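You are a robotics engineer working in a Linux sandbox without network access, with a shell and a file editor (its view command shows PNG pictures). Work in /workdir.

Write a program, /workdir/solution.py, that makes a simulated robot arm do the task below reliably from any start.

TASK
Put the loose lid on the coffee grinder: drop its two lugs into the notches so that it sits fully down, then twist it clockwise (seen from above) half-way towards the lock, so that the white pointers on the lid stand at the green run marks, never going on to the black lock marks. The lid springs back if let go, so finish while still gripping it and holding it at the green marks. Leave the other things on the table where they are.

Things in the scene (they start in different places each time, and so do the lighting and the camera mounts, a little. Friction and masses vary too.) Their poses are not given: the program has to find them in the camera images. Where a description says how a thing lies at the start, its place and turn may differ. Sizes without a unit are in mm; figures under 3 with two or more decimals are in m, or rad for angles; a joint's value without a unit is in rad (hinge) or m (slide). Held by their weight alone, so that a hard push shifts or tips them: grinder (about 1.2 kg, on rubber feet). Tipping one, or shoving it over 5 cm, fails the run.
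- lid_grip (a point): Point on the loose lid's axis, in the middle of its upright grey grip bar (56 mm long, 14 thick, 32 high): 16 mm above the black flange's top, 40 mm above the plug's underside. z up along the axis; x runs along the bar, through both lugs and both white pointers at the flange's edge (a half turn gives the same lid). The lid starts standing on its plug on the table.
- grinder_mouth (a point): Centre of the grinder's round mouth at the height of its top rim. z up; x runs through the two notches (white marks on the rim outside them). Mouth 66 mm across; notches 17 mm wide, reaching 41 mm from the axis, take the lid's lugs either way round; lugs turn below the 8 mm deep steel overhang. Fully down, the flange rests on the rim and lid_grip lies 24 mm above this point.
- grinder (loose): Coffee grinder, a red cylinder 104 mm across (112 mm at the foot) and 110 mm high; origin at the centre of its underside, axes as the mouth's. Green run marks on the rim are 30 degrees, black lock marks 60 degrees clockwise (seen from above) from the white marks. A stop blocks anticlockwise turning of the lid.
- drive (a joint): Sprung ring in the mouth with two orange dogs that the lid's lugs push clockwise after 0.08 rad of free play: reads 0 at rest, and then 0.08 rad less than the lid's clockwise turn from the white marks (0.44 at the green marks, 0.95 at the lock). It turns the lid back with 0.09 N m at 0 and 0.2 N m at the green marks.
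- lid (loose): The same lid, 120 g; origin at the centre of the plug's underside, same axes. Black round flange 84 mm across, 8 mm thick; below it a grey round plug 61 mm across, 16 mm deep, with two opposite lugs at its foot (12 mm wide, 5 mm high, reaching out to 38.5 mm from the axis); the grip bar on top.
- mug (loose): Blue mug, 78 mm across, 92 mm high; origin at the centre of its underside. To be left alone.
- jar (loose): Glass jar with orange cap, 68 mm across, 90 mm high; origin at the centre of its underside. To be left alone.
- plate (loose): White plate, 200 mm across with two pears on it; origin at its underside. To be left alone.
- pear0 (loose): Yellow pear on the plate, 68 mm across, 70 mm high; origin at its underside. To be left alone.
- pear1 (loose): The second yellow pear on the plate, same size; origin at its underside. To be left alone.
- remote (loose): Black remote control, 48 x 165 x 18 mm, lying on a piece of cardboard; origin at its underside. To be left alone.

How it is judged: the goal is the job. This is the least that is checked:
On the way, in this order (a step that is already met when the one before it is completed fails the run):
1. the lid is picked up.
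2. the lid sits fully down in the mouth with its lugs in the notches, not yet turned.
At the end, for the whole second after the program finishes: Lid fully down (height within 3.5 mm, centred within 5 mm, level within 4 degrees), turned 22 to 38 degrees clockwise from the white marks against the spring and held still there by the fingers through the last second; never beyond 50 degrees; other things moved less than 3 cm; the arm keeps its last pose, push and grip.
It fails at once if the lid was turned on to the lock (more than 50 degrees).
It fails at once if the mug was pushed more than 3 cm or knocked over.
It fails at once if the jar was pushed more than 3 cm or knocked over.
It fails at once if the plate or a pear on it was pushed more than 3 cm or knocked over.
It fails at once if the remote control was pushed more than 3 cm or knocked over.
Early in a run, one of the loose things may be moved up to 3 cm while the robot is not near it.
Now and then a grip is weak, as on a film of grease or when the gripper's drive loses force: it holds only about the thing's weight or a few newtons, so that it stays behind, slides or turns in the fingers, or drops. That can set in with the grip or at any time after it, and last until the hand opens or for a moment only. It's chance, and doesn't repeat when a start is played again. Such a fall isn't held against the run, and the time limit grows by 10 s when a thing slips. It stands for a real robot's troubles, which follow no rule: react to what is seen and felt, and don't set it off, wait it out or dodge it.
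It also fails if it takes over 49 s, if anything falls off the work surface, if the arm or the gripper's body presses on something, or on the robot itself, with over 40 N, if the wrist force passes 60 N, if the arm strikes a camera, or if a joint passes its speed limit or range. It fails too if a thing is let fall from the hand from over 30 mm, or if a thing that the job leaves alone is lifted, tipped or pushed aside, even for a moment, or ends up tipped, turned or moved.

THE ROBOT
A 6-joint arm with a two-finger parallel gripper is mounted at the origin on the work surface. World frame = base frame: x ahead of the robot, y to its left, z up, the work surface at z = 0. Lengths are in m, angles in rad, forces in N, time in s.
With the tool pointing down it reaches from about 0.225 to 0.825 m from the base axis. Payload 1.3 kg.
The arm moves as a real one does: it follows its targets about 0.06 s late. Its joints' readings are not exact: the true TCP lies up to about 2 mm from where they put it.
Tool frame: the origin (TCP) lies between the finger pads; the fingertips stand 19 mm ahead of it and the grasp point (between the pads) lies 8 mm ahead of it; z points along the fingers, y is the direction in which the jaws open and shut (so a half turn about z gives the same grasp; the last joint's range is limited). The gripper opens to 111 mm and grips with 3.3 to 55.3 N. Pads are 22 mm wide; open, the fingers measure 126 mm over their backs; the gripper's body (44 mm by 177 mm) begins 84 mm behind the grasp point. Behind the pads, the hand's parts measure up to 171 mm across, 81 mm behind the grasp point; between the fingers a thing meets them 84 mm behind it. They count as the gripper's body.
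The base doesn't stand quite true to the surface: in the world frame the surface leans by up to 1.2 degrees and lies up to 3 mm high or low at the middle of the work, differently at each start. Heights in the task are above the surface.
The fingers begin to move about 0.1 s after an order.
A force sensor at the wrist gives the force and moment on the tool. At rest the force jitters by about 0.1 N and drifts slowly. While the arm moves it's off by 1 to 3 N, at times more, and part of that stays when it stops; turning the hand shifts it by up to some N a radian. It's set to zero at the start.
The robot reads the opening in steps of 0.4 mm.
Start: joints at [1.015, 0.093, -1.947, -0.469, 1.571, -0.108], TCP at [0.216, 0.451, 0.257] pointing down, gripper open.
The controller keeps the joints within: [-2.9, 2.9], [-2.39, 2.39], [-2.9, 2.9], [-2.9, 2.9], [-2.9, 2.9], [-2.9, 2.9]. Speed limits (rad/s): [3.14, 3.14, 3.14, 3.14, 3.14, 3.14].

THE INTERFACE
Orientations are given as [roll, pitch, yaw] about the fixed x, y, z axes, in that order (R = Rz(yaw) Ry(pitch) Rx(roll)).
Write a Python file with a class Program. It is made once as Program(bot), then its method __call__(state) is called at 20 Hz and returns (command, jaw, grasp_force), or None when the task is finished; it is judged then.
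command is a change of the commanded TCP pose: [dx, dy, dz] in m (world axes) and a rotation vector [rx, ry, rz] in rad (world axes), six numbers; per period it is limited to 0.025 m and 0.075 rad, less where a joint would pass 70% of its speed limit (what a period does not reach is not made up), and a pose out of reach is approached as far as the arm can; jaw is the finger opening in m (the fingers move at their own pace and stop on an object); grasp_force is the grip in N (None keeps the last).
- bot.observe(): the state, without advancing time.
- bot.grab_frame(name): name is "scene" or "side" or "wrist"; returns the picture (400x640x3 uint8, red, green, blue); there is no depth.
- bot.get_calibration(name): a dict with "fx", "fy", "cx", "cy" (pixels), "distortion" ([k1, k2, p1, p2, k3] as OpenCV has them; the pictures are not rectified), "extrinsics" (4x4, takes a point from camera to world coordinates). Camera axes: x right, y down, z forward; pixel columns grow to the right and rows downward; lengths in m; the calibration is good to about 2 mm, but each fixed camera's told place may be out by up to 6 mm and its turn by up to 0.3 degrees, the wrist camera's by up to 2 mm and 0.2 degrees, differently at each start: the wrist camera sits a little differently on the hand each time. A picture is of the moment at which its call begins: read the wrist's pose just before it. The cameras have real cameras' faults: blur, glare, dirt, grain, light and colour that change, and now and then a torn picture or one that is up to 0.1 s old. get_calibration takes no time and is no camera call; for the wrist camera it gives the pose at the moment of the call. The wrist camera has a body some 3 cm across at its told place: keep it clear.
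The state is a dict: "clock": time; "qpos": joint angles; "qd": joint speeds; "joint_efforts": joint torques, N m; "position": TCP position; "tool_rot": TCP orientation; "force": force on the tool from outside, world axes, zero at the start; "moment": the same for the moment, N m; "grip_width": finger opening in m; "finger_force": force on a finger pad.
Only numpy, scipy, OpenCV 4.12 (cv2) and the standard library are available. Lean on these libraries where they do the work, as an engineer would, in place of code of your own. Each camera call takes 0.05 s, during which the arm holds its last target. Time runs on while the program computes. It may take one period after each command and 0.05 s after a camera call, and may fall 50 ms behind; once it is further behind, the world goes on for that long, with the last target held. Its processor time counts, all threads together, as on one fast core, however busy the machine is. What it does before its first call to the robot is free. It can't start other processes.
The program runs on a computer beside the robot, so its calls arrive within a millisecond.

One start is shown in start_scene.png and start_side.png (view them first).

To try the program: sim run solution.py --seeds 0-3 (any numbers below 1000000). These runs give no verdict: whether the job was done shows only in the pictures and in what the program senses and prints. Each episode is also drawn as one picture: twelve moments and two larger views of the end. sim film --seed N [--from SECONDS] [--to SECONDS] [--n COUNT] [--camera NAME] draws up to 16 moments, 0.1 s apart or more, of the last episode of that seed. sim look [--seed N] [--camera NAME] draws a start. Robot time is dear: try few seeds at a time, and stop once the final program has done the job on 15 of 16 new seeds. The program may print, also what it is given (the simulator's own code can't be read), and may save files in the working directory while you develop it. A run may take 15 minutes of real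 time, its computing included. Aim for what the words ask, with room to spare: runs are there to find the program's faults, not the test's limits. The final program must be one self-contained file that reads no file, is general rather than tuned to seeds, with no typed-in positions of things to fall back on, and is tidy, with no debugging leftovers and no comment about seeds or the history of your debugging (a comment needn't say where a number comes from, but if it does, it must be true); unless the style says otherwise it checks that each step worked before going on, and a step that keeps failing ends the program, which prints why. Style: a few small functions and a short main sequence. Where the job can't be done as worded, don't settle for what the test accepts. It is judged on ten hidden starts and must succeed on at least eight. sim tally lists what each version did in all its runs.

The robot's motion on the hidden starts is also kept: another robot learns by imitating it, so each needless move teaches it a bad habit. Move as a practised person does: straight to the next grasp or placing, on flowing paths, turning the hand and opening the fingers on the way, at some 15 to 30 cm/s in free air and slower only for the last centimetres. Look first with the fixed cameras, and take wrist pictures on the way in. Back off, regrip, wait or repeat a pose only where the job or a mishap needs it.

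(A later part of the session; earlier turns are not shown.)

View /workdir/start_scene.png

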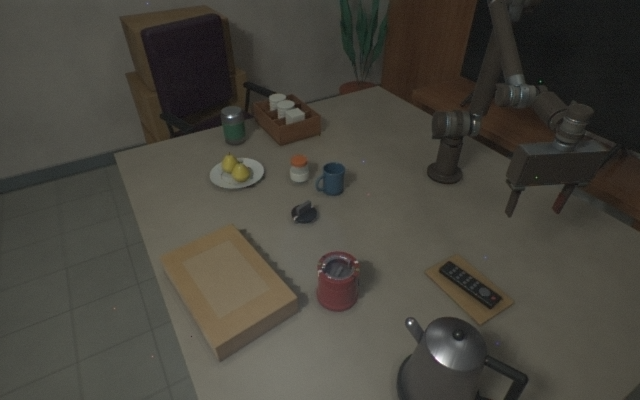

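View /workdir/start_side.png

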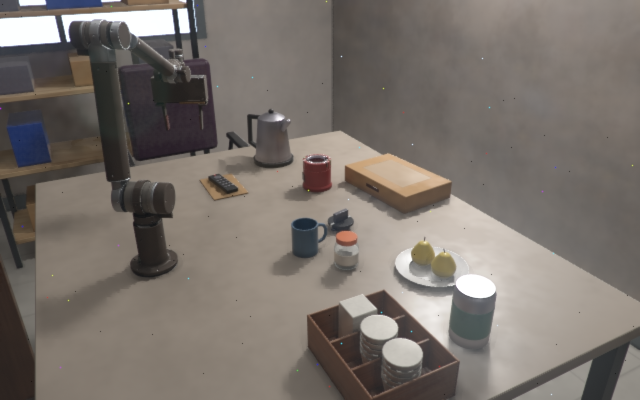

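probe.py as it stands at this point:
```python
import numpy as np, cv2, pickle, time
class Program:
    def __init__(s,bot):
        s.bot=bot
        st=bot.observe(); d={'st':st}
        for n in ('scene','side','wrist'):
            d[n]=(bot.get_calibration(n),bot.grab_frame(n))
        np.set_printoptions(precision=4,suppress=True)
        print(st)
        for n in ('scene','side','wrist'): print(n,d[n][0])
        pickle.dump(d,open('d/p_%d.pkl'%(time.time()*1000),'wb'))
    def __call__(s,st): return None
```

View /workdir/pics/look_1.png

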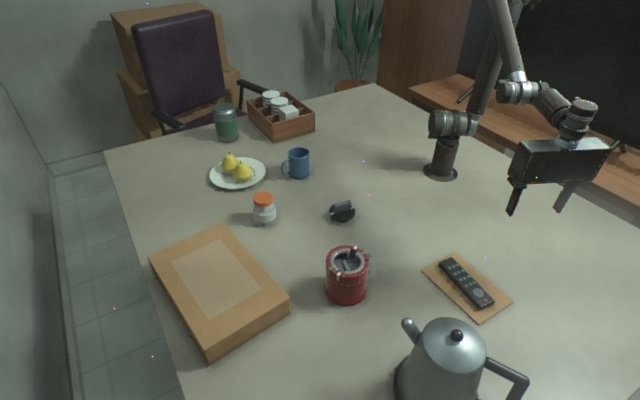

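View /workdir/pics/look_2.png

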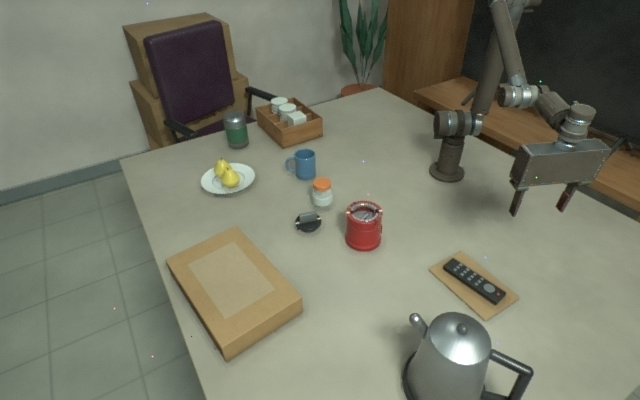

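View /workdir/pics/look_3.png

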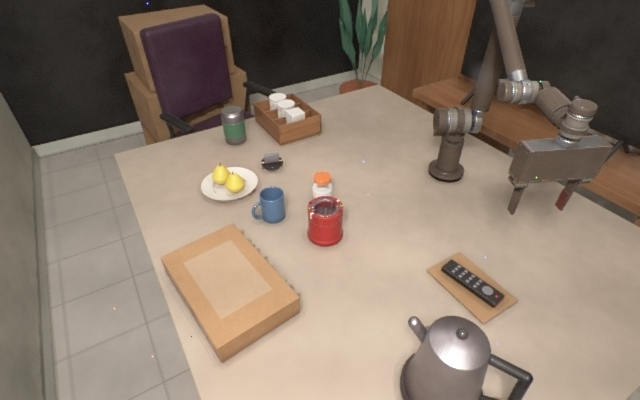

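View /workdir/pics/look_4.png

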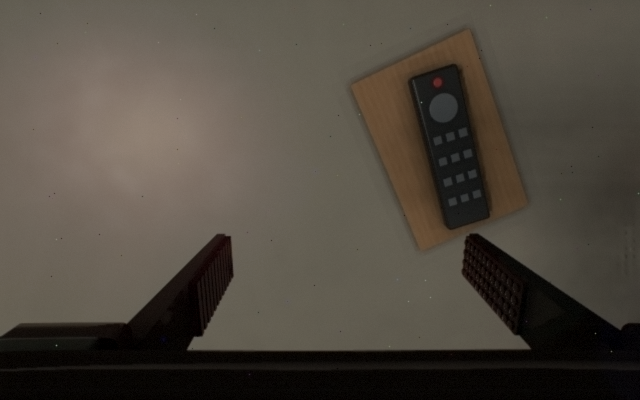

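```bash
cd /workdir; cat > a.py <<'E'
import pickle,glob,numpy as np,cv2
from scipy.spatial.transform import Rotation as R
np.set_printoptions(precision=4,suppress=True)
for f in sorted(glob.glob('d/p_*')):
    d=pickle.load(open(f,'rb')); st=d['st']
    T=np.eye(4);T[:3,:3]=R.from_euler('xyz',st['tool_rot']).as_matrix();T[:3,3]=st['position']
    print(T);print(np.linalg.inv(T)@d['wrist'][0]['extrinsics'])
E
python3 a.py; for s in 4 5 6 7 8 9 10 11; do sim look --seed $s; sim look --seed $s --camera side; done >/dev/null; ls pics
python3 -c "
import cv2,numpy as np
a=[cv2.imread(f'pics/look_{i}.png') for i in range(5,21)]
a=[x[100:340,150:470] if i%2==0 else x[120:360,200:520] for i,x in enumerate(a)]
cv2.imwrite('m.png',cv2.resize(np.vstack([np.hstack(a[i:i+4]) for i in range(0,16,4)]),None,fx=1.4,fy=1.4,interpolation=cv2.INTER_CUBIC))"
```

View /workdir/m.png

```text
[[ 0.4329  0.9013 -0.0192  0.2135]
 [ 0.9011 -0.4332 -0.0204  0.448 ]
 [-0.0267 -0.0085 -0.9996  0.2474]
 [ 0.      0.      0.      1.    ]]
[[ 0.     -0.9705 -0.241   0.0649]
 [ 1.      0.0004 -0.0016 -0.0135]
 [ 0.0017 -0.241   0.9705 -0.1441]
 [ 0.      0.      0.      1.    ]]
[[ 0.4307  0.9023 -0.0187  0.2125]
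 [ 0.9021 -0.4311 -0.0205  0.4485]
 [-0.0266 -0.008  -0.9996  0.2475]
 [ 0.      0.      0.      1.    ]]
[[ 0.0003 -0.9705 -0.2411  0.0649]
 [ 1.      0.0008 -0.002  -0.0137]
 [ 0.0021 -0.2411  0.9705 -0.144 ]
 [ 0.      0.      0.      1.    ]]
look_1.png
look_10.png
look_11.png
look_12.png
look_13.png
look_14.png
look_15.png
look_16.png
look_17.png
look_18.png
look_19.png
look_2.png
look_20.png
look_3.png
look_4.png
look_5.png
look_6.png
look_7.png
look_8.png
look_9.png
```

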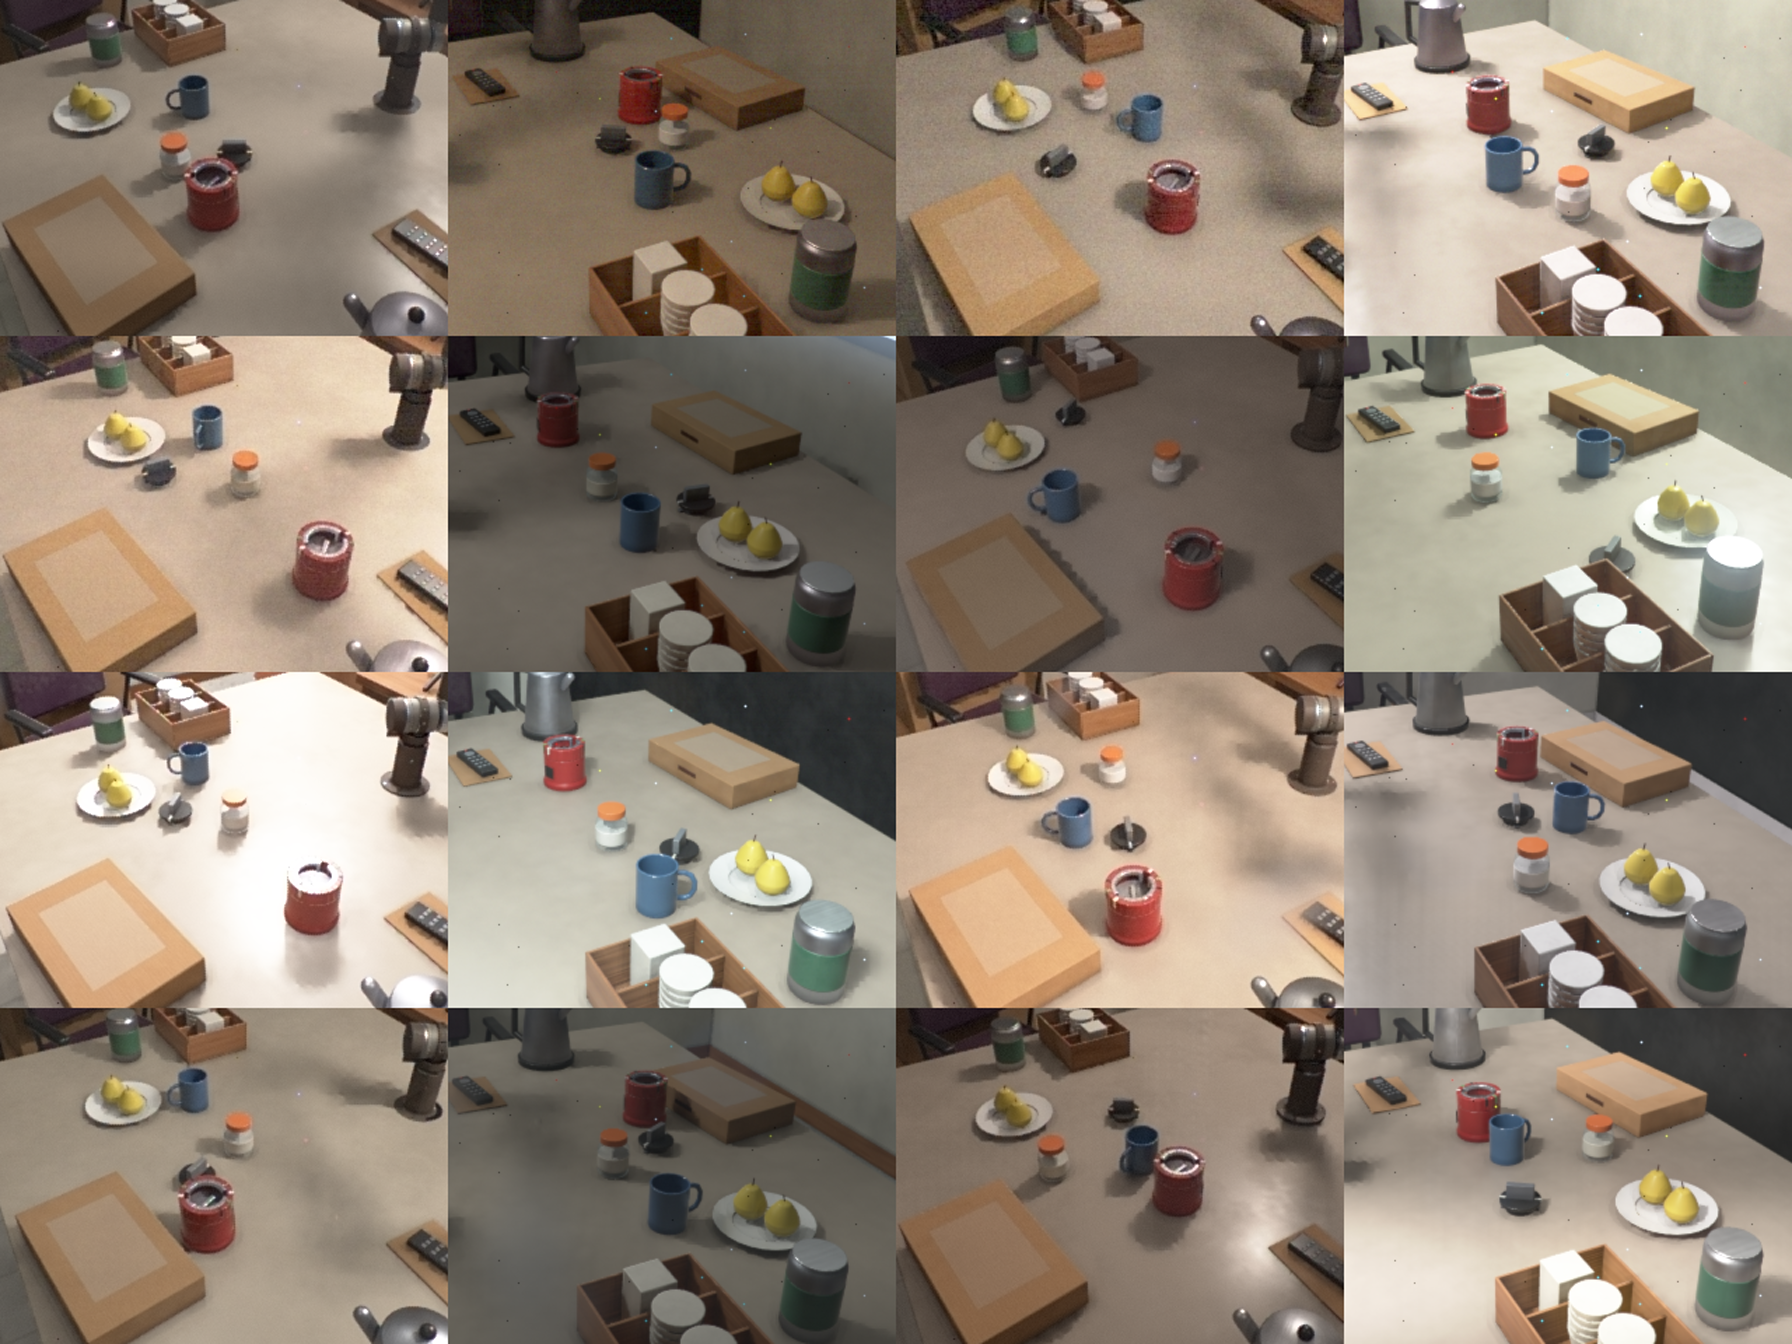

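```bash
cd /workdir; sed -i '/print/d' probe.py; sim run probe.py --seeds 2-15 | grep -c ran; ls d
cat > coarse.py <<'E'
import numpy as np, cv2
def project(cal,P):
    T=cal['extrinsics']; c=(P-T[:3,3])@T[:3,:3]
    x,y=c[...,0]/c[...,2],c[...,1]/c[...,2]
    k1,k2,p1,p2,k3=cal['distortion']; r=x*x+y*y; s=1+r*(k1+r*(k2+r*k3))
    return np.stack([cal['fx']*x*s+cal['cx'],cal['fy']*y*s+cal['cy']],-1),c[...,2]
GRID=np.stack(np.meshgrid(np.arange(0.1,0.83,0.006),np.arange(-0.6,0.6,0.006),indexing='ij'),-1)
def blob(cal,cue,z,w,h):
    uv,d=project(cal,np.dstack([GRID,np.full(GRID.shape[:2],z)]))
    S=cv2.integral(cue); s=cal['fx']/d
    def box(a,b):
        u0,u1=[np.clip(np.rint(uv[...,0]+.5+k*a*s/2),0,640).astype(int) for k in(-1,1)]
        v0,v1=[np.clip(np.rint(uv[...,1]+.5+k*b*s/2),0,400).astype(int) for k in(-1,1)]
        return S[v1,u1]-S[v0,u1]-S[v1,u0]+S[v0,u0],(u1-u0)*(v1-v0)
    a,n=box(w*.8,h*.8); b,m=box(w*1.1,h*1.1); c,k=box(w*1.6,h*1.7)
    return a/np.maximum(n,1)-(c-b)/np.maximum(k-m,1)
def cues(im):
    f=cv2.medianBlur(im,3).astype(np.float32)+4
    bg=cv2.resize(cv2.medianBlur(cv2.resize(im,None,fx=.25,fy=.25,interpolation=cv2.INTER_AREA),21),(640,400)).astype(np.float32)+4
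    L=np.log(f/bg); 
    l=np.log(f); 
    red=np.clip((l[...,0]-np.maximum(l[...,1],l[...,2])-.35)/.3,0,1)*np.clip(1-(l[...,1]-l[...,2]-.2)/.2,0,1)
    dark=np.clip((-L.max(2)-.15)/.5,0,1)*np.clip(1-(np.abs(L[...,0]-L[...,2]-(-.1))-.3)/.2,0,1)
    return red,dark
if __name__=='__main__':
    import pickle,glob,time
    out=[]
    for f in sorted(glob.glob('d/p_*')):
        d=pickle.load(open(f,'rb')); G=[];Ld=[];t=time.time();C=[]
        for n in('scene','side'):
            cal,im=d[n]; r,k=cues(im);C.append(k)
            G.append(blob(cal,r,.05,.104,.11)); Ld.append(blob(cal,k,.025,.084,.06))
        G=np.array(G);Ld=np.array(Ld)
        res=[]
        for M in(G,Ld):
            s=M.sum(0)+M.min(0)
            for _ in range(2):
                i=np.unravel_index(s.argmax(),s.shape); res.append((GRID[i].round(3),s[i].round(2),M[:,i[0],i[1]].round(2)))
                s[np.linalg.norm(GRID-GRID[i],axis=-1)<.07]=-9
        print(*[' '.join(map(str,r))+' |' for r in res],round(time.time()-t,3))
        for j,n in enumerate(('scene','side')):
            cal,im=d[n]; im=im.copy()
            for r,z,c in((res[0],.05,(0,255,0)),(res[2],.025,(255,255,0)),(res[3],.025,(0,0,255))):
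                cv2.circle(im,tuple(project(cal,np.r_[r[0],z])[0].astype(int).tolist()),20,c,1)
            out.append(im[100:340,150:470,::-1] if j==0 else im[120:360,200:520,::-1])
    cv2.imwrite('m.png',np.vstack([np.hstack(out[i:i+6]) for i in range(0,30,6)]))
E
python3 coarse.py
```

View /workdir/m.png

```text
14
p_1799214170941.pkl
p_1799214172037.pkl
p_1799214277790.pkl
p_1799214277803.pkl
p_1799214277854.pkl
p_1799214277910.pkl
p_1799214280894.pkl
p_1799214281274.pkl
p_1799214281338.pkl
p_1799214281411.pkl
p_1799214284062.pkl
p_1799214284071.pkl
p_1799214285750.pkl
p_1799214285891.pkl
p_1799214287773.pkl
p_1799214288593.pkl
[0.628 0.294] 0.97 [0.23 0.51] | [0.592 0.228] 0.85 [0.   0.85] | [0.466 0.024] 1.97 [0.8  0.59] | [0.334 0.378] 1.74 [0.53 0.68] | 0.063
[0.544 0.3  ] 2.29 [0.72 0.85] | [0.514 0.234] 1.03 [0.04 0.95] | [ 0.694 -0.024] 2.1 [0.75 0.68] | [0.328 0.366] 1.15 [0.38 0.39] | 0.056
[0.49  0.138] 2.4 [0.8 0.8] | [0.514 0.204] 1.12 [0.4  0.36] | [0.598 0.   ] 1.98 [0.8  0.59] | [0.58  0.468] 1.24 [0.33 0.58] | 0.054
[0.568 0.054] 2.07 [0.78 0.64] | [0.604 0.12 ] 1.14 [0.48 0.33] | [ 0.538 -0.378] 1.28 [0.39 0.5 ] | [0.526 0.468] 1.12 [0.27 0.59] | 0.047
[0.55 0.15] 2.5 [0.83 0.85] | [0.508 0.09 ] 1.1 [0.12 0.87] | [ 0.688 -0.102] 2.07 [0.71 0.68] | [0.334 0.378] 1.17 [0.42 0.37] | 0.049
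[0.634 0.12 ] 2.15 [0.78 0.68] | [0.604 0.054] 1.01 [0.19 0.64] | [ 0.496 -0.036] 2.12 [0.67 0.78] | [ 0.496 -0.276] 1.6 [0.52 0.56] | 0.052
[0.514 0.288] 2.17 [0.64 0.88] | [0.472 0.228] 0.98 [0.08 0.82] | [ 0.646 -0.18 ] 2.26 [0.72 0.82] | [ 0.49  -0.246] 1.21 [0.4  0.41] | 0.06
[0.664 0.216] 2.07 [0.75 0.66] | [0.622 0.156] 0.94 [0.06 0.82] | [ 0.538 -0.024] 1.9 [0.66 0.62] | [ 0.616 -0.6  ] 1.2 [0.26 0.68] | 0.063
[0.574 0.258] 2.55 [0.84 0.88] | [0.532 0.198] 1.16 [0.16 0.84] | [0.328 0.378] 1.69 [0.56 0.56] | [ 0.496 -0.414] 1.52 [0.72 0.4 ] | 0.056
[0.526 0.252] 2.01 [0.65 0.7 ] | [0.556 0.318] 0.86 [0.26 0.34] | [ 0.586 -0.21 ] 1.63 [0.55 0.54] | [0.334 0.372] 1.11 [0.32 0.47] | 0.054
[0.694 0.144] 1.88 [0.76 0.56] | [0.724 0.21 ] 0.84 [0.33 0.26] | [0.34 0.39] 1.69 [0.55 0.59] | [ 0.652 -0.012] 1.06 [0.33 0.39] | 0.055
[0.478 0.132] 2.06 [0.67 0.73] | [0.448 0.066] 0.95 [0.09 0.76] | [ 0.418 -0.228] 2.3 [0.76 0.78] | [ 0.508 -0.018] 1.04 [0.68 0.18] | 0.066
[0.478 0.282] 2.43 [0.81 0.82] | [0.454 0.216] 0.99 [0.01 0.97] | [0.454 0.006] 2.25 [0.82 0.72] | [ 0.61 -0.6 ] 1.05 [0.23 0.59] | 0.069
[0.598 0.378] 1.99 [0.64 0.7 ] | [0.556 0.318] 0.98 [0.   0.98] | [ 0.376 -0.222] 2.12 [0.74 0.69] | [ 0.592 -0.6  ] 1.3 [0.39 0.52] | 0.067
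[0.664 0.204] 0.8 [0.59 0.11] | [0.64  0.138] 0.28 [0.07 0.14] | [0.334 0.384] 1.61 [0.51 0.59] | [ 0.622 -0.03 ] 1.42 [0.57 0.42] | 0.067
[0.514 0.276] 1.92 [0.63 0.65] | [0.538 0.342] 0.88 [0.28 0.32] | [ 0.628 -0.042] 1.67 [0.54 0.58] | [ 0.604 -0.6  ] 1.41 [0.42 0.57] | 0.057
```

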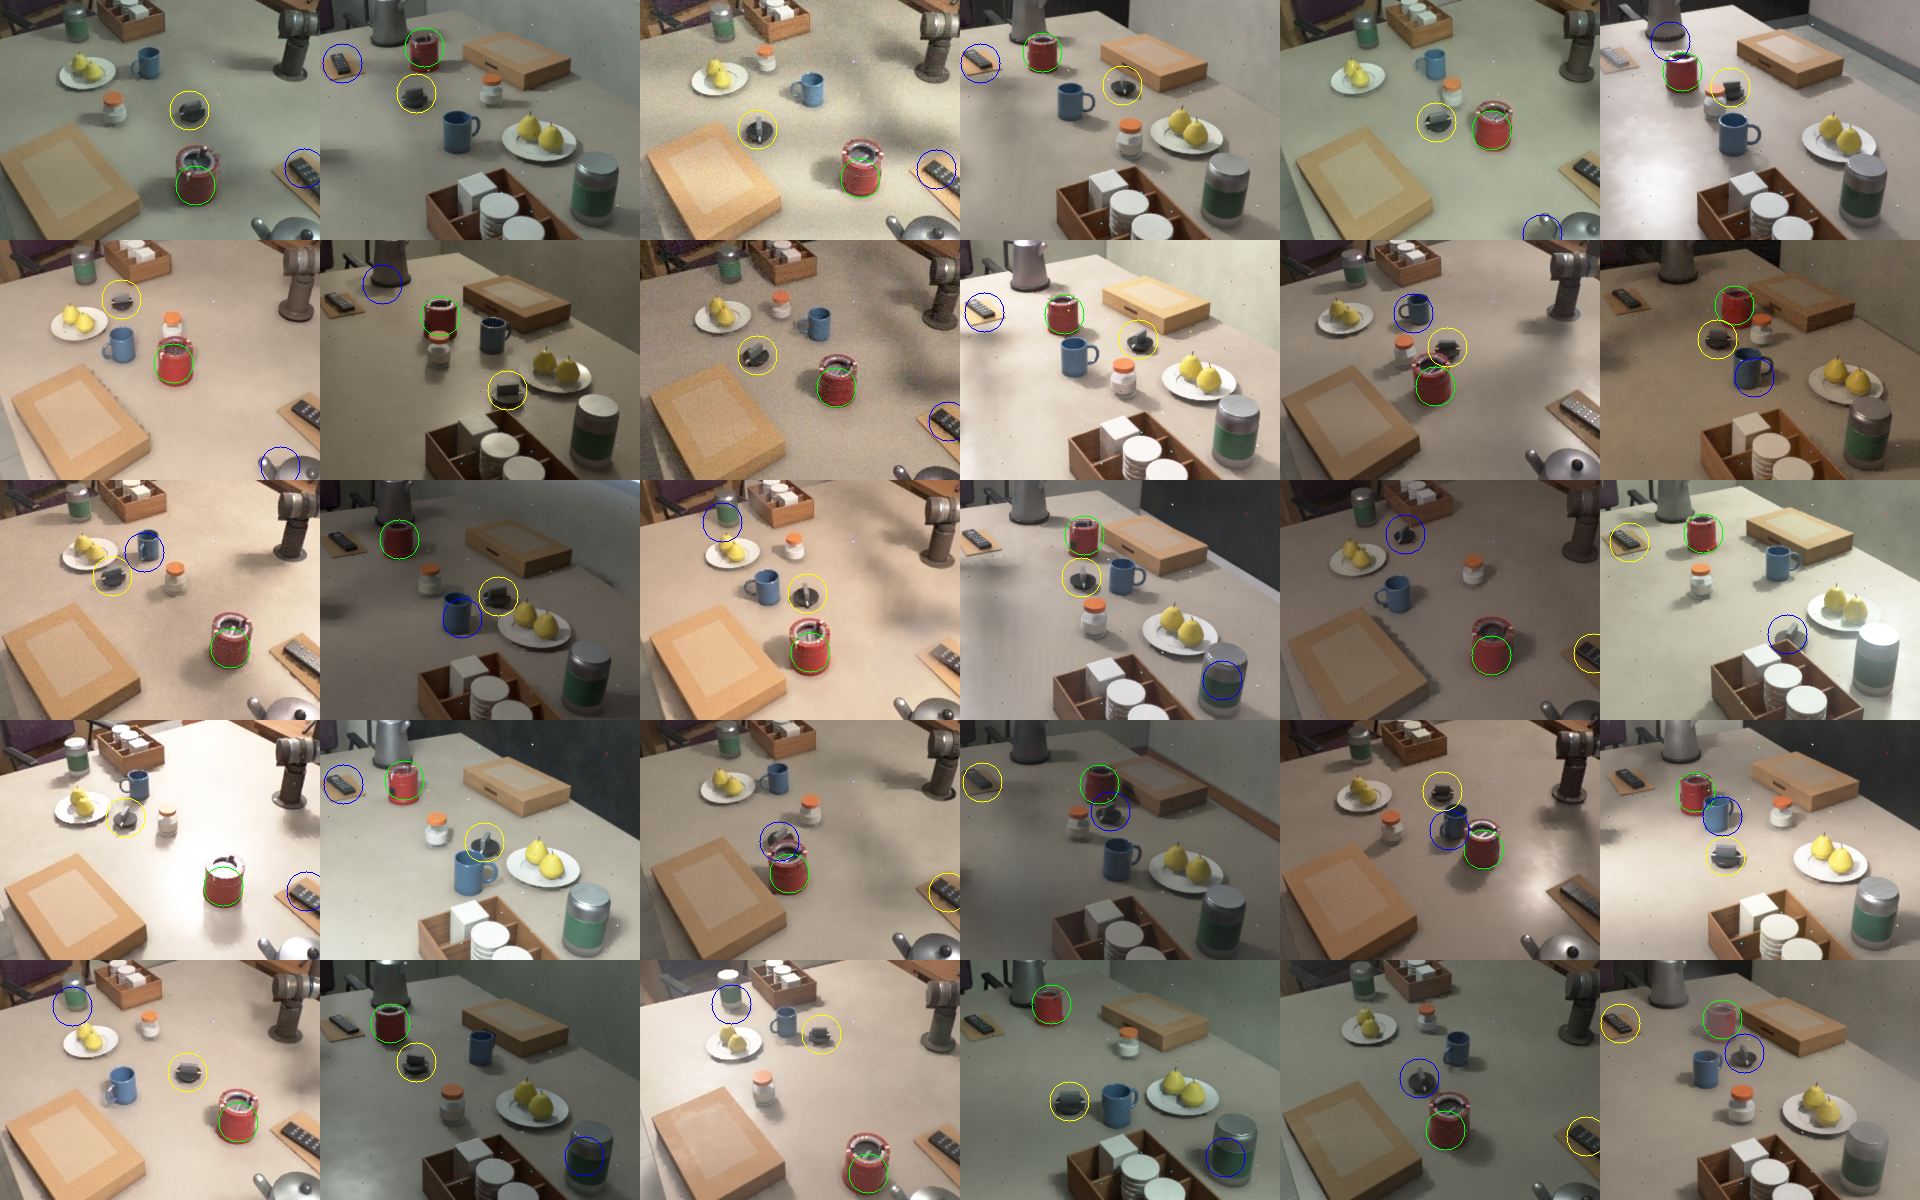

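```bash
cd /workdir; sed '/^if __name__/,$d' coarse.py > ex.py; cat >> ex.py <<'E'
import pickle,time
from scipy.spatial.transform import Rotation as Rot
np.set_printoptions(precision=4,suppress=True,linewidth=200)
def down(y): return Rot.from_euler('xyz',[np.pi,0,y])
class Program:
    def __init__(s,bot):
        s.bot=bot; s.g=s.main(); s.log=[]; s.shots=[]; s.jaw=.06
    def __call__(s,st):
        s.st=st; c=next(s.g,None); s.log.append((st,s.p.copy(),s.R))
        if c is None: pickle.dump((s.log,s.shots),open('d/e_%d.pkl'%(time.time()*1000),'wb'))
        return c
    def shot(s,tag,n='wrist'):
        st=s.bot.observe();cal=s.bot.get_calibration(n);im=s.bot.grab_frame(n);s.shots.append((tag,st,cal,im));return cal,im
    def move(s,p,yaw,T,wait=6):
        p0=s.p.copy();R0=s.R;rv=(down(yaw)*R0.inv()).as_rotvec();n=int(T*20)
        for i in range(1,n+1):
            u=i/n;u=u*u*(3-2*u);q=p0+(np.array(p)-p0)*u;R=Rot.from_rotvec(rv*u)*R0
            c=np.r_[q-s.p,(R*s.R.inv()).as_rotvec()];s.p=q;s.R=R
            yield c,s.jaw,30
        for i in range(wait): yield np.zeros(6),s.jaw,30
    def main(s):
        s.p=np.array([.216,.451,.257]);s.R=down(1.123)
        G=[];L=[]
        for n in('scene','side'):
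            cal,im=s.shot(n,n);r,k=cues(im);G.append(blob(cal,r,.05,.104,.11)); L.append(blob(cal,k,.025,.084,.06))
        G=np.array(G);L=np.array(L);G=G.sum(0)+G.min(0);L=L.sum(0)+L.min(0);L[GRID[...,1]>.25]=0
        g=GRID[np.unravel_index(G.argmax(),G.shape)];l=GRID[np.unravel_index(L.argmax(),L.shape)];print(g,l)
        yield from s.move(s.p,1.123,.1,10)
        yield from s.move([*g,.24],.3,2.);s.shot('g')
        yield from s.move([*g,.17],.3,.7);s.shot('g')
        yield from s.move([*l,.18],0,1.8);s.shot('l')
        yield from s.move([*l,.10],0,.7);s.shot('l')
E
sim run ex.py --seeds 0-5; cat > a.py <<'E'
import pickle,glob,numpy as np,cv2
np.set_printoptions(precision=4,suppress=True,linewidth=200)
o=[]
for f in sorted(glob.glob('d/e_*')):
    log,sh=pickle.load(open(f,'rb'))
    o.append(np.hstack([x[3][:360,100:580,::-1] for x in sh[2:]]))
cv2.imwrite('m.png',np.vstack(o))
for st,p,R in log[:75]: print(round(st['clock'],2),p,st['position']-p,st['tool_rot'],st['force'].round(1),st['grip_width'])
E
python3 a.py
```

View /workdir/m.png

```text
seed 0: ran (8.6 s)
  peaks (forces smoothed over 0.04 s; joint_speed as a share of its limit): {'wrist_N': 2.07, 'joint_speed': 0.17}
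  printed:
    [0.544 0.3  ] [ 0.694 -0.024]
seed 1: ran (8.6 s)
  peaks (forces smoothed over 0.04 s; joint_speed as a share of its limit): {'wrist_N': 1.85, 'joint_speed': 0.2}
  printed:
    [0.628 0.294] [0.466 0.024]
seed 2: ran (8.6 s)
  peaks (forces smoothed over 0.04 s; joint_speed as a share of its limit): {'wrist_N': 1.89, 'joint_speed': 0.22}
  printed:
    [0.49  0.138] [0.598 0.   ]
seed 3: ran (8.6 s)
  peaks (forces smoothed over 0.04 s; joint_speed as a share of its limit): {'wrist_N': 2.12, 'joint_speed': 0.27}
  printed:
    [0.568 0.054] [ 0.538 -0.378]
seed 4: ran (8.6 s)
  peaks (forces smoothed over 0.04 s; joint_speed as a share of its limit): {'wrist_N': 1.24, 'joint_speed': 0.24}
  printed:
    [0.634 0.12 ] [ 0.496 -0.036]
seed 5: ran (8.6 s)
  peaks (forces smoothed over 0.04 s; joint_speed as a share of its limit): {'wrist_N': 1.91, 'joint_speed': 0.22}
  printed:
    [0.55 0.15] [ 0.688 -0.102]
seed 0 drawn, picture: /workdir/pics/film_22_0.png
seed 1 drawn, picture: /workdir/pics/film_22_1.png
seed 2 drawn, picture: /workdir/pics/film_22_2.png
seed 3 drawn, picture: /workdir/pics/film_22_3.png
seed 4 drawn, picture: /workdir/pics/film_22_4.png
seed 5 drawn, picture: /workdir/pics/film_22_5.png
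6 run
0.0 [0.216 0.451 0.257] [-0.0044 -0.0021 -0.0095] [-3.1333  0.0267  1.1272] [0. 0. 0.] 0.111168
0.15 [0.216 0.451 0.257] [-0.0043 -0.002  -0.0093] [-3.1333  0.0261  1.1272] [ 0.6 -0.4  0.7] 0.111168
0.2 [0.216 0.451 0.257] [-0.0046 -0.0021 -0.0097] [-3.1326  0.0271  1.1274] [ 0.3 -0.4  0.7] 0.111168
0.25 [0.216 0.451 0.257] [-0.0049 -0.0029 -0.011 ] [-3.1325  0.0311  1.1271] [-0.3 -1.3 -2.3] 0.107694
0.3 [0.216 0.451 0.257] [-0.0044 -0.0019 -0.0092] [-3.1331  0.0257  1.1273] [-0.2  0.1  0.7] 0.101132
0.35 [0.216 0.451 0.257] [-0.0047 -0.0023 -0.01  ] [-3.1327  0.0279  1.1274] [-0.6  0.3 -0.4] 0.093798
0.4 [0.216 0.451 0.257] [-0.0048 -0.0028 -0.0108] [-3.1327  0.0305  1.1271] [-0.2 -0.4 -1.7] 0.086078
0.45 [0.216 0.451 0.257] [-0.0044 -0.0019 -0.0092] [-3.1331  0.0256  1.1273] [-0.2  0.4  1. ] 0.078358
0.5 [0.216 0.451 0.257] [-0.0047 -0.0024 -0.0102] [-3.1327  0.0286  1.1273] [-0.4  0.4 -1.3] 0.070252
0.55 [0.216 0.451 0.257] [-0.0047 -0.0026 -0.0106] [-3.1328  0.0298  1.1272] [-0.3 -0.2 -1.7] 0.06369
0.6 [0.216 0.451 0.257] [-0.0044 -0.0019 -0.0092] [-3.1328  0.0257  1.1274] [-0.3  0.4  0.4] 0.061374
0.65 [0.216 0.451 0.257] [-0.0047 -0.0025 -0.0104] [-3.1326  0.0291  1.1273] [-0.   0.  -1.1] 0.060602
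0.7 [0.2166 0.4504 0.257 ] [-0.0053 -0.0019 -0.0103] [-3.1327  0.0291  1.1272] [ 0.1 -0.6 -1.1] 0.060216
0.75 [0.2184 0.4488 0.2569] [-0.0069  0.0002 -0.0092] [-3.1328  0.026   1.1274] [-0.1  0.   0.4] 0.060216
0.8 [0.2214 0.4462 0.2567] [-0.01    0.0022 -0.0102] [-3.1318  0.0294  1.1268] [-0.7  0.4 -1.7] 0.05983
0.85 [0.2254 0.4426 0.2565] [-0.0119  0.0051 -0.0096] [-3.1329  0.028   1.1228] [-0.2  0.2 -2. ] 0.05983
0.9 [0.2304 0.4381 0.2563] [-0.0126  0.0082 -0.0067] [-3.1356  0.0201  1.1151] [ 0.1  0.6 -0.9] 0.05983
0.95 [0.2363 0.4327 0.256 ] [-0.0137  0.0107 -0.0043] [-3.1368  0.0141  1.105 ] [-0.6  1.1  0.4] 0.05983
1.0 [0.2431 0.4266 0.2556] [-0.0151  0.0123 -0.0031] [-3.1378  0.0115  1.0922] [-1.9  1.3  0.9] 0.05983
1.05 [0.2507 0.4197 0.2552] [-0.0163  0.0136 -0.0022] [-3.1385  0.0097  1.0768] [-2.3  0.4 -0.2] 0.05983
1.1 [0.2591 0.4121 0.2548] [-0.0177  0.015  -0.0015] [-3.1385  0.0084  1.0596] [-1.6 -0.   1.4] 0.05983
1.15 [0.2682 0.404  0.2543] [-0.0191  0.0163 -0.0013] [-3.1386  0.0082  1.0407] [-0.8  0.5  2. ] 0.05983
1.2 [0.2779 0.3952 0.2539] [-0.0204  0.0175 -0.0012] [-3.1386  0.0081  1.0199] [-1.5  1.7  0.2] 0.05983
1.25 [0.2881 0.386  0.2533] [-0.0216  0.0186 -0.001 ] [-3.1386  0.008   0.9976] [-1.9  0.4  0.3] 0.05983
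1.3 [0.2989 0.3763 0.2528] [-0.0226  0.0196 -0.0009] [-3.1386  0.0078  0.9737] [-0.6  2.  -0.2] 0.05983
1.35 [0.3101 0.3662 0.2522] [-0.0236  0.0205 -0.0008] [-3.1386  0.0077  0.9484] [-0.9  0.  -1.8] 0.05983
1.4 [0.3217 0.3558 0.2516] [-0.0244  0.0213 -0.0007] [-3.1386  0.0077  0.922 ] [ 0.7 -1.7 -0.9] 0.05983
1.45 [0.3336 0.345  0.251 ] [-0.0251  0.022  -0.0007] [-3.1386  0.0076  0.8944] [ 1.4 -0.8 -1. ] 0.05983
1.5 [0.3457 0.3341 0.2504] [-0.0257  0.0225 -0.0006] [-3.1386  0.0076  0.8659] [-0.9 -0.6 -0.6] 0.05983
1.55 [0.358  0.323  0.2498] [-0.0263  0.0228 -0.0001] [-3.1387  0.0069  0.8365] [ 0.6  0.2 -2.1] 0.05983
1.6 [0.3705 0.3118 0.2491] [-0.0268  0.023   0.0011] [-3.1391  0.004   0.8066] [ 1.1  2.1 -2.2] 0.05983
1.65 [0.383  0.3005 0.2485] [-0.0276  0.0227  0.0019] [-3.1397  0.0022  0.7763] [ 0.5  1.8 -0.3] 0.05983
1.7 [0.3955 0.2892 0.2479] [-0.0289  0.022   0.0007] [-3.1393  0.0052  0.7456] [-0.9  0.2 -0.5] 0.05983
1.75 [0.408  0.278  0.2472] [-0.0301  0.0213 -0.0009] [-3.1386  0.0094  0.7148] [-1.  -1.3  1.2] 0.05983
1.8 [0.4203 0.2669 0.2466] [-0.0302  0.0212 -0.001 ] [-3.1386  0.0095  0.6839] [-0.1 -1.8 -1.6] 0.05983
1.85 [0.4324 0.256  0.246 ] [-0.0297  0.0212 -0.0006] [-3.1388  0.0083  0.6531] [ 1.6 -0.4 -1.9] 0.05983
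1.9 [0.4443 0.2452 0.2454] [-0.0293  0.0209 -0.0006] [-3.1388  0.0082  0.6227] [ 0.8 -0.2 -0.9] 0.05983
1.95 [0.4559 0.2348 0.2448] [-0.0289  0.0205 -0.0006] [-3.1388  0.0085  0.5927] [-0.1 -0.5  0. ] 0.05983
2.0 [0.4671 0.2247 0.2442] [-0.0282  0.0199 -0.0007] [-3.1388  0.0085  0.5635] [ 1.  -0.3  0.9] 0.05983
2.05 [0.4779 0.215  0.2437] [-0.0273  0.0193 -0.0007] [-3.1388  0.0083  0.5357] [ 2.5 -0.7  0.5] 0.05983
2.1 [0.4881 0.2058 0.2431] [-0.0262  0.0186 -0.0006] [-3.139   0.0076  0.5085] [ 2.2 -1.1  0.8] 0.05983
2.15 [0.4978 0.197  0.2427] [-0.0249  0.0177 -0.0005] [-3.1392  0.0066  0.4819] [0.3 0.9 1. ] 0.05983
2.2 [0.5069 0.1889 0.2422] [-0.0234  0.0167 -0.0004] [-3.1395  0.0053  0.4564] [ 0.   0.6 -0.8] 0.05983
2.25 [0.5153 0.1813 0.2418] [-0.0218  0.0156 -0.0002] [-3.1398  0.004   0.4324] [-1.  -0.7 -0. ] 0.05983
2.3 [0.5229 0.1744 0.2414] [-0.0202  0.0143 -0.0002] [-3.14    0.0039  0.4098] [ 0.6 -1.1 -0.5] 0.05983
2.35 [0.5297 0.1683 0.241 ] [-0.0186  0.0127 -0.0004] [-3.1402  0.0042  0.3888] [-1.  -0.1 -0.5] 0.05983
2.4 [0.5356 0.1629 0.2407] [-0.0168  0.0109 -0.0005] [-3.1403  0.0043  0.3694] [-0.4 -2.1 -0.5] 0.05983
2.45 [0.5406 0.1584 0.2405] [-0.0145  0.0089 -0.0005] [-3.1406  0.0043  0.3515] [ 0.2 -1.7  0.1] 0.05983
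2.5 [0.5446 0.1548 0.2403] [-0.0117  0.0065 -0.0003] [-3.1411  0.0035  0.3354] [ 0.6 -0.7  0. ] 0.05983
2.55 [0.5476 0.1522 0.2401] [-0.0087  0.0038 -0.    ] [-3.1412  0.0024  0.321 ] [ 1.1 -0.9 -0.6] 0.05983
2.6 [0.5494 0.1506 0.24  ] [-0.0055  0.0005  0.0001] [-3.1413  0.0017  0.3084] [ 1.5 -0.3  0.3] 0.05983
2.65 [0.55 0.15 0.24] [-0.0022 -0.0039  0.0001] [3.1354 0.0022 0.299 ] [ 1.1 -0.6  0.3] 0.05983
2.7 [0.55 0.15 0.24] [-0.0002 -0.0049  0.0001] [3.1354 0.0021 0.2954] [ 1.3 -0.4 -0.2] 0.05983
2.75 [0.55 0.15 0.24] [ 0.0002 -0.0027  0.0001] [-3.1401  0.0009  0.2959] [ 0.6 -0.3 -0.9] 0.05983
2.8 [0.55 0.15 0.24] [ 0.0001 -0.0014  0.0002] [-3.1399  0.0007  0.2979] [ 0.8 -0.4 -0.6] 0.05983
2.85 [0.55 0.15 0.24] [-0.0001 -0.0001  0.0002] [-3.1409  0.0006  0.3004] [ 0.5 -0.2 -0.7] 0.05983
2.9 [0.55 0.15 0.24] [-0.0004  0.0017  0.0003] [-3.1402  0.0003  0.3034] [ 1.  -0.5 -0.8] 0.05983
2.95 [0.55 0.15 0.24] [-0.0007  0.0031  0.0004] [-3.1369 -0.0002  0.3048] [ 0.7  1.3 -0.5] 0.05983
3.0 [0.55  0.15  0.239] [-0.0002  0.0014  0.0014] [-3.1403  0.0001  0.3029] [ 1.  -1.1 -0.4] 0.05983
3.1 [0.55   0.15   0.2361] [0.0002 0.0002 0.0043] [3.1409 0.0003 0.3013] [ 0.5 -0.4 -0.6] 0.05983
3.15 [0.55   0.15   0.2317] [0.0002 0.0006 0.0082] [3.1413 0.0008 0.302 ] [-0.  -1.  -0.5] 0.05983
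3.2 [0.55   0.15   0.2261] [0.0015 0.0017 0.0128] [ 3.1409 -0.0031  0.3033] [ 1.4 -1.   0.7] 0.05983
3.25 [0.55   0.15   0.2196] [0.0027 0.0033 0.0173] [-3.1392 -0.0094  0.3044] [0.2 0.8 2.1] 0.05983
3.3 [0.55   0.15   0.2124] [0.0029 0.0023 0.0188] [ 3.1411 -0.0087  0.3038] [ 0.3 -0.4  2.4] 0.05983
3.35 [0.55  0.15  0.205] [0.0024 0.0017 0.0187] [ 3.141  -0.0052  0.303 ] [ 1.  -0.   0.1] 0.05983
3.4 [0.55   0.15   0.1976] [0.0022 0.0019 0.0187] [ 3.141  -0.0043  0.3034] [-0.1 -0.6 -1. ] 0.05983
3.45 [0.55   0.15   0.1904] [0.0022 0.0026 0.0185] [-3.141  -0.0047  0.3041] [-1.  -0.8 -0.4] 0.05983
3.5 [0.55   0.15   0.1839] [0.0022 0.0025 0.0174] [-3.1409 -0.0042  0.304 ] [-0.3 -0.9 -1.4] 0.05983
3.55 [0.55   0.15   0.1783] [0.0021 0.0021 0.0156] [-3.1412 -0.0033  0.3035] [ 0.9 -1.4 -0.7] 0.05983
3.6 [0.55   0.15   0.1739] [0.002  0.0023 0.0132] [-3.141  -0.0026  0.3039] [-0.3  0.5 -1.2] 0.05983
3.65 [0.55  0.15  0.171] [0.0018 0.0026 0.0102] [-3.1396 -0.0023  0.304 ] [ 0.2  1.2 -2.2] 0.05983
3.7 [0.55 0.15 0.17] [0.0018 0.0024 0.0065] [-3.1397 -0.002   0.3036] [ 1.1  0.4 -1.2] 0.05983
3.75 [0.55 0.15 0.17] [0.0014 0.0022 0.0031] [-3.1408 -0.001   0.3037] [ 0.8 -0.9 -1.6] 0.05983
3.8 [0.55 0.15 0.17] [0.001  0.0022 0.0014] [-3.1404 -0.0004  0.3037] [ 0.5 -0.8 -1.4] 0.05983
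3.85 [0.55 0.15 0.17] [0.001  0.0021 0.0014] [-3.1409 -0.0015  0.3035] [ 0.4 -1.  -1.1] 0.05983
```

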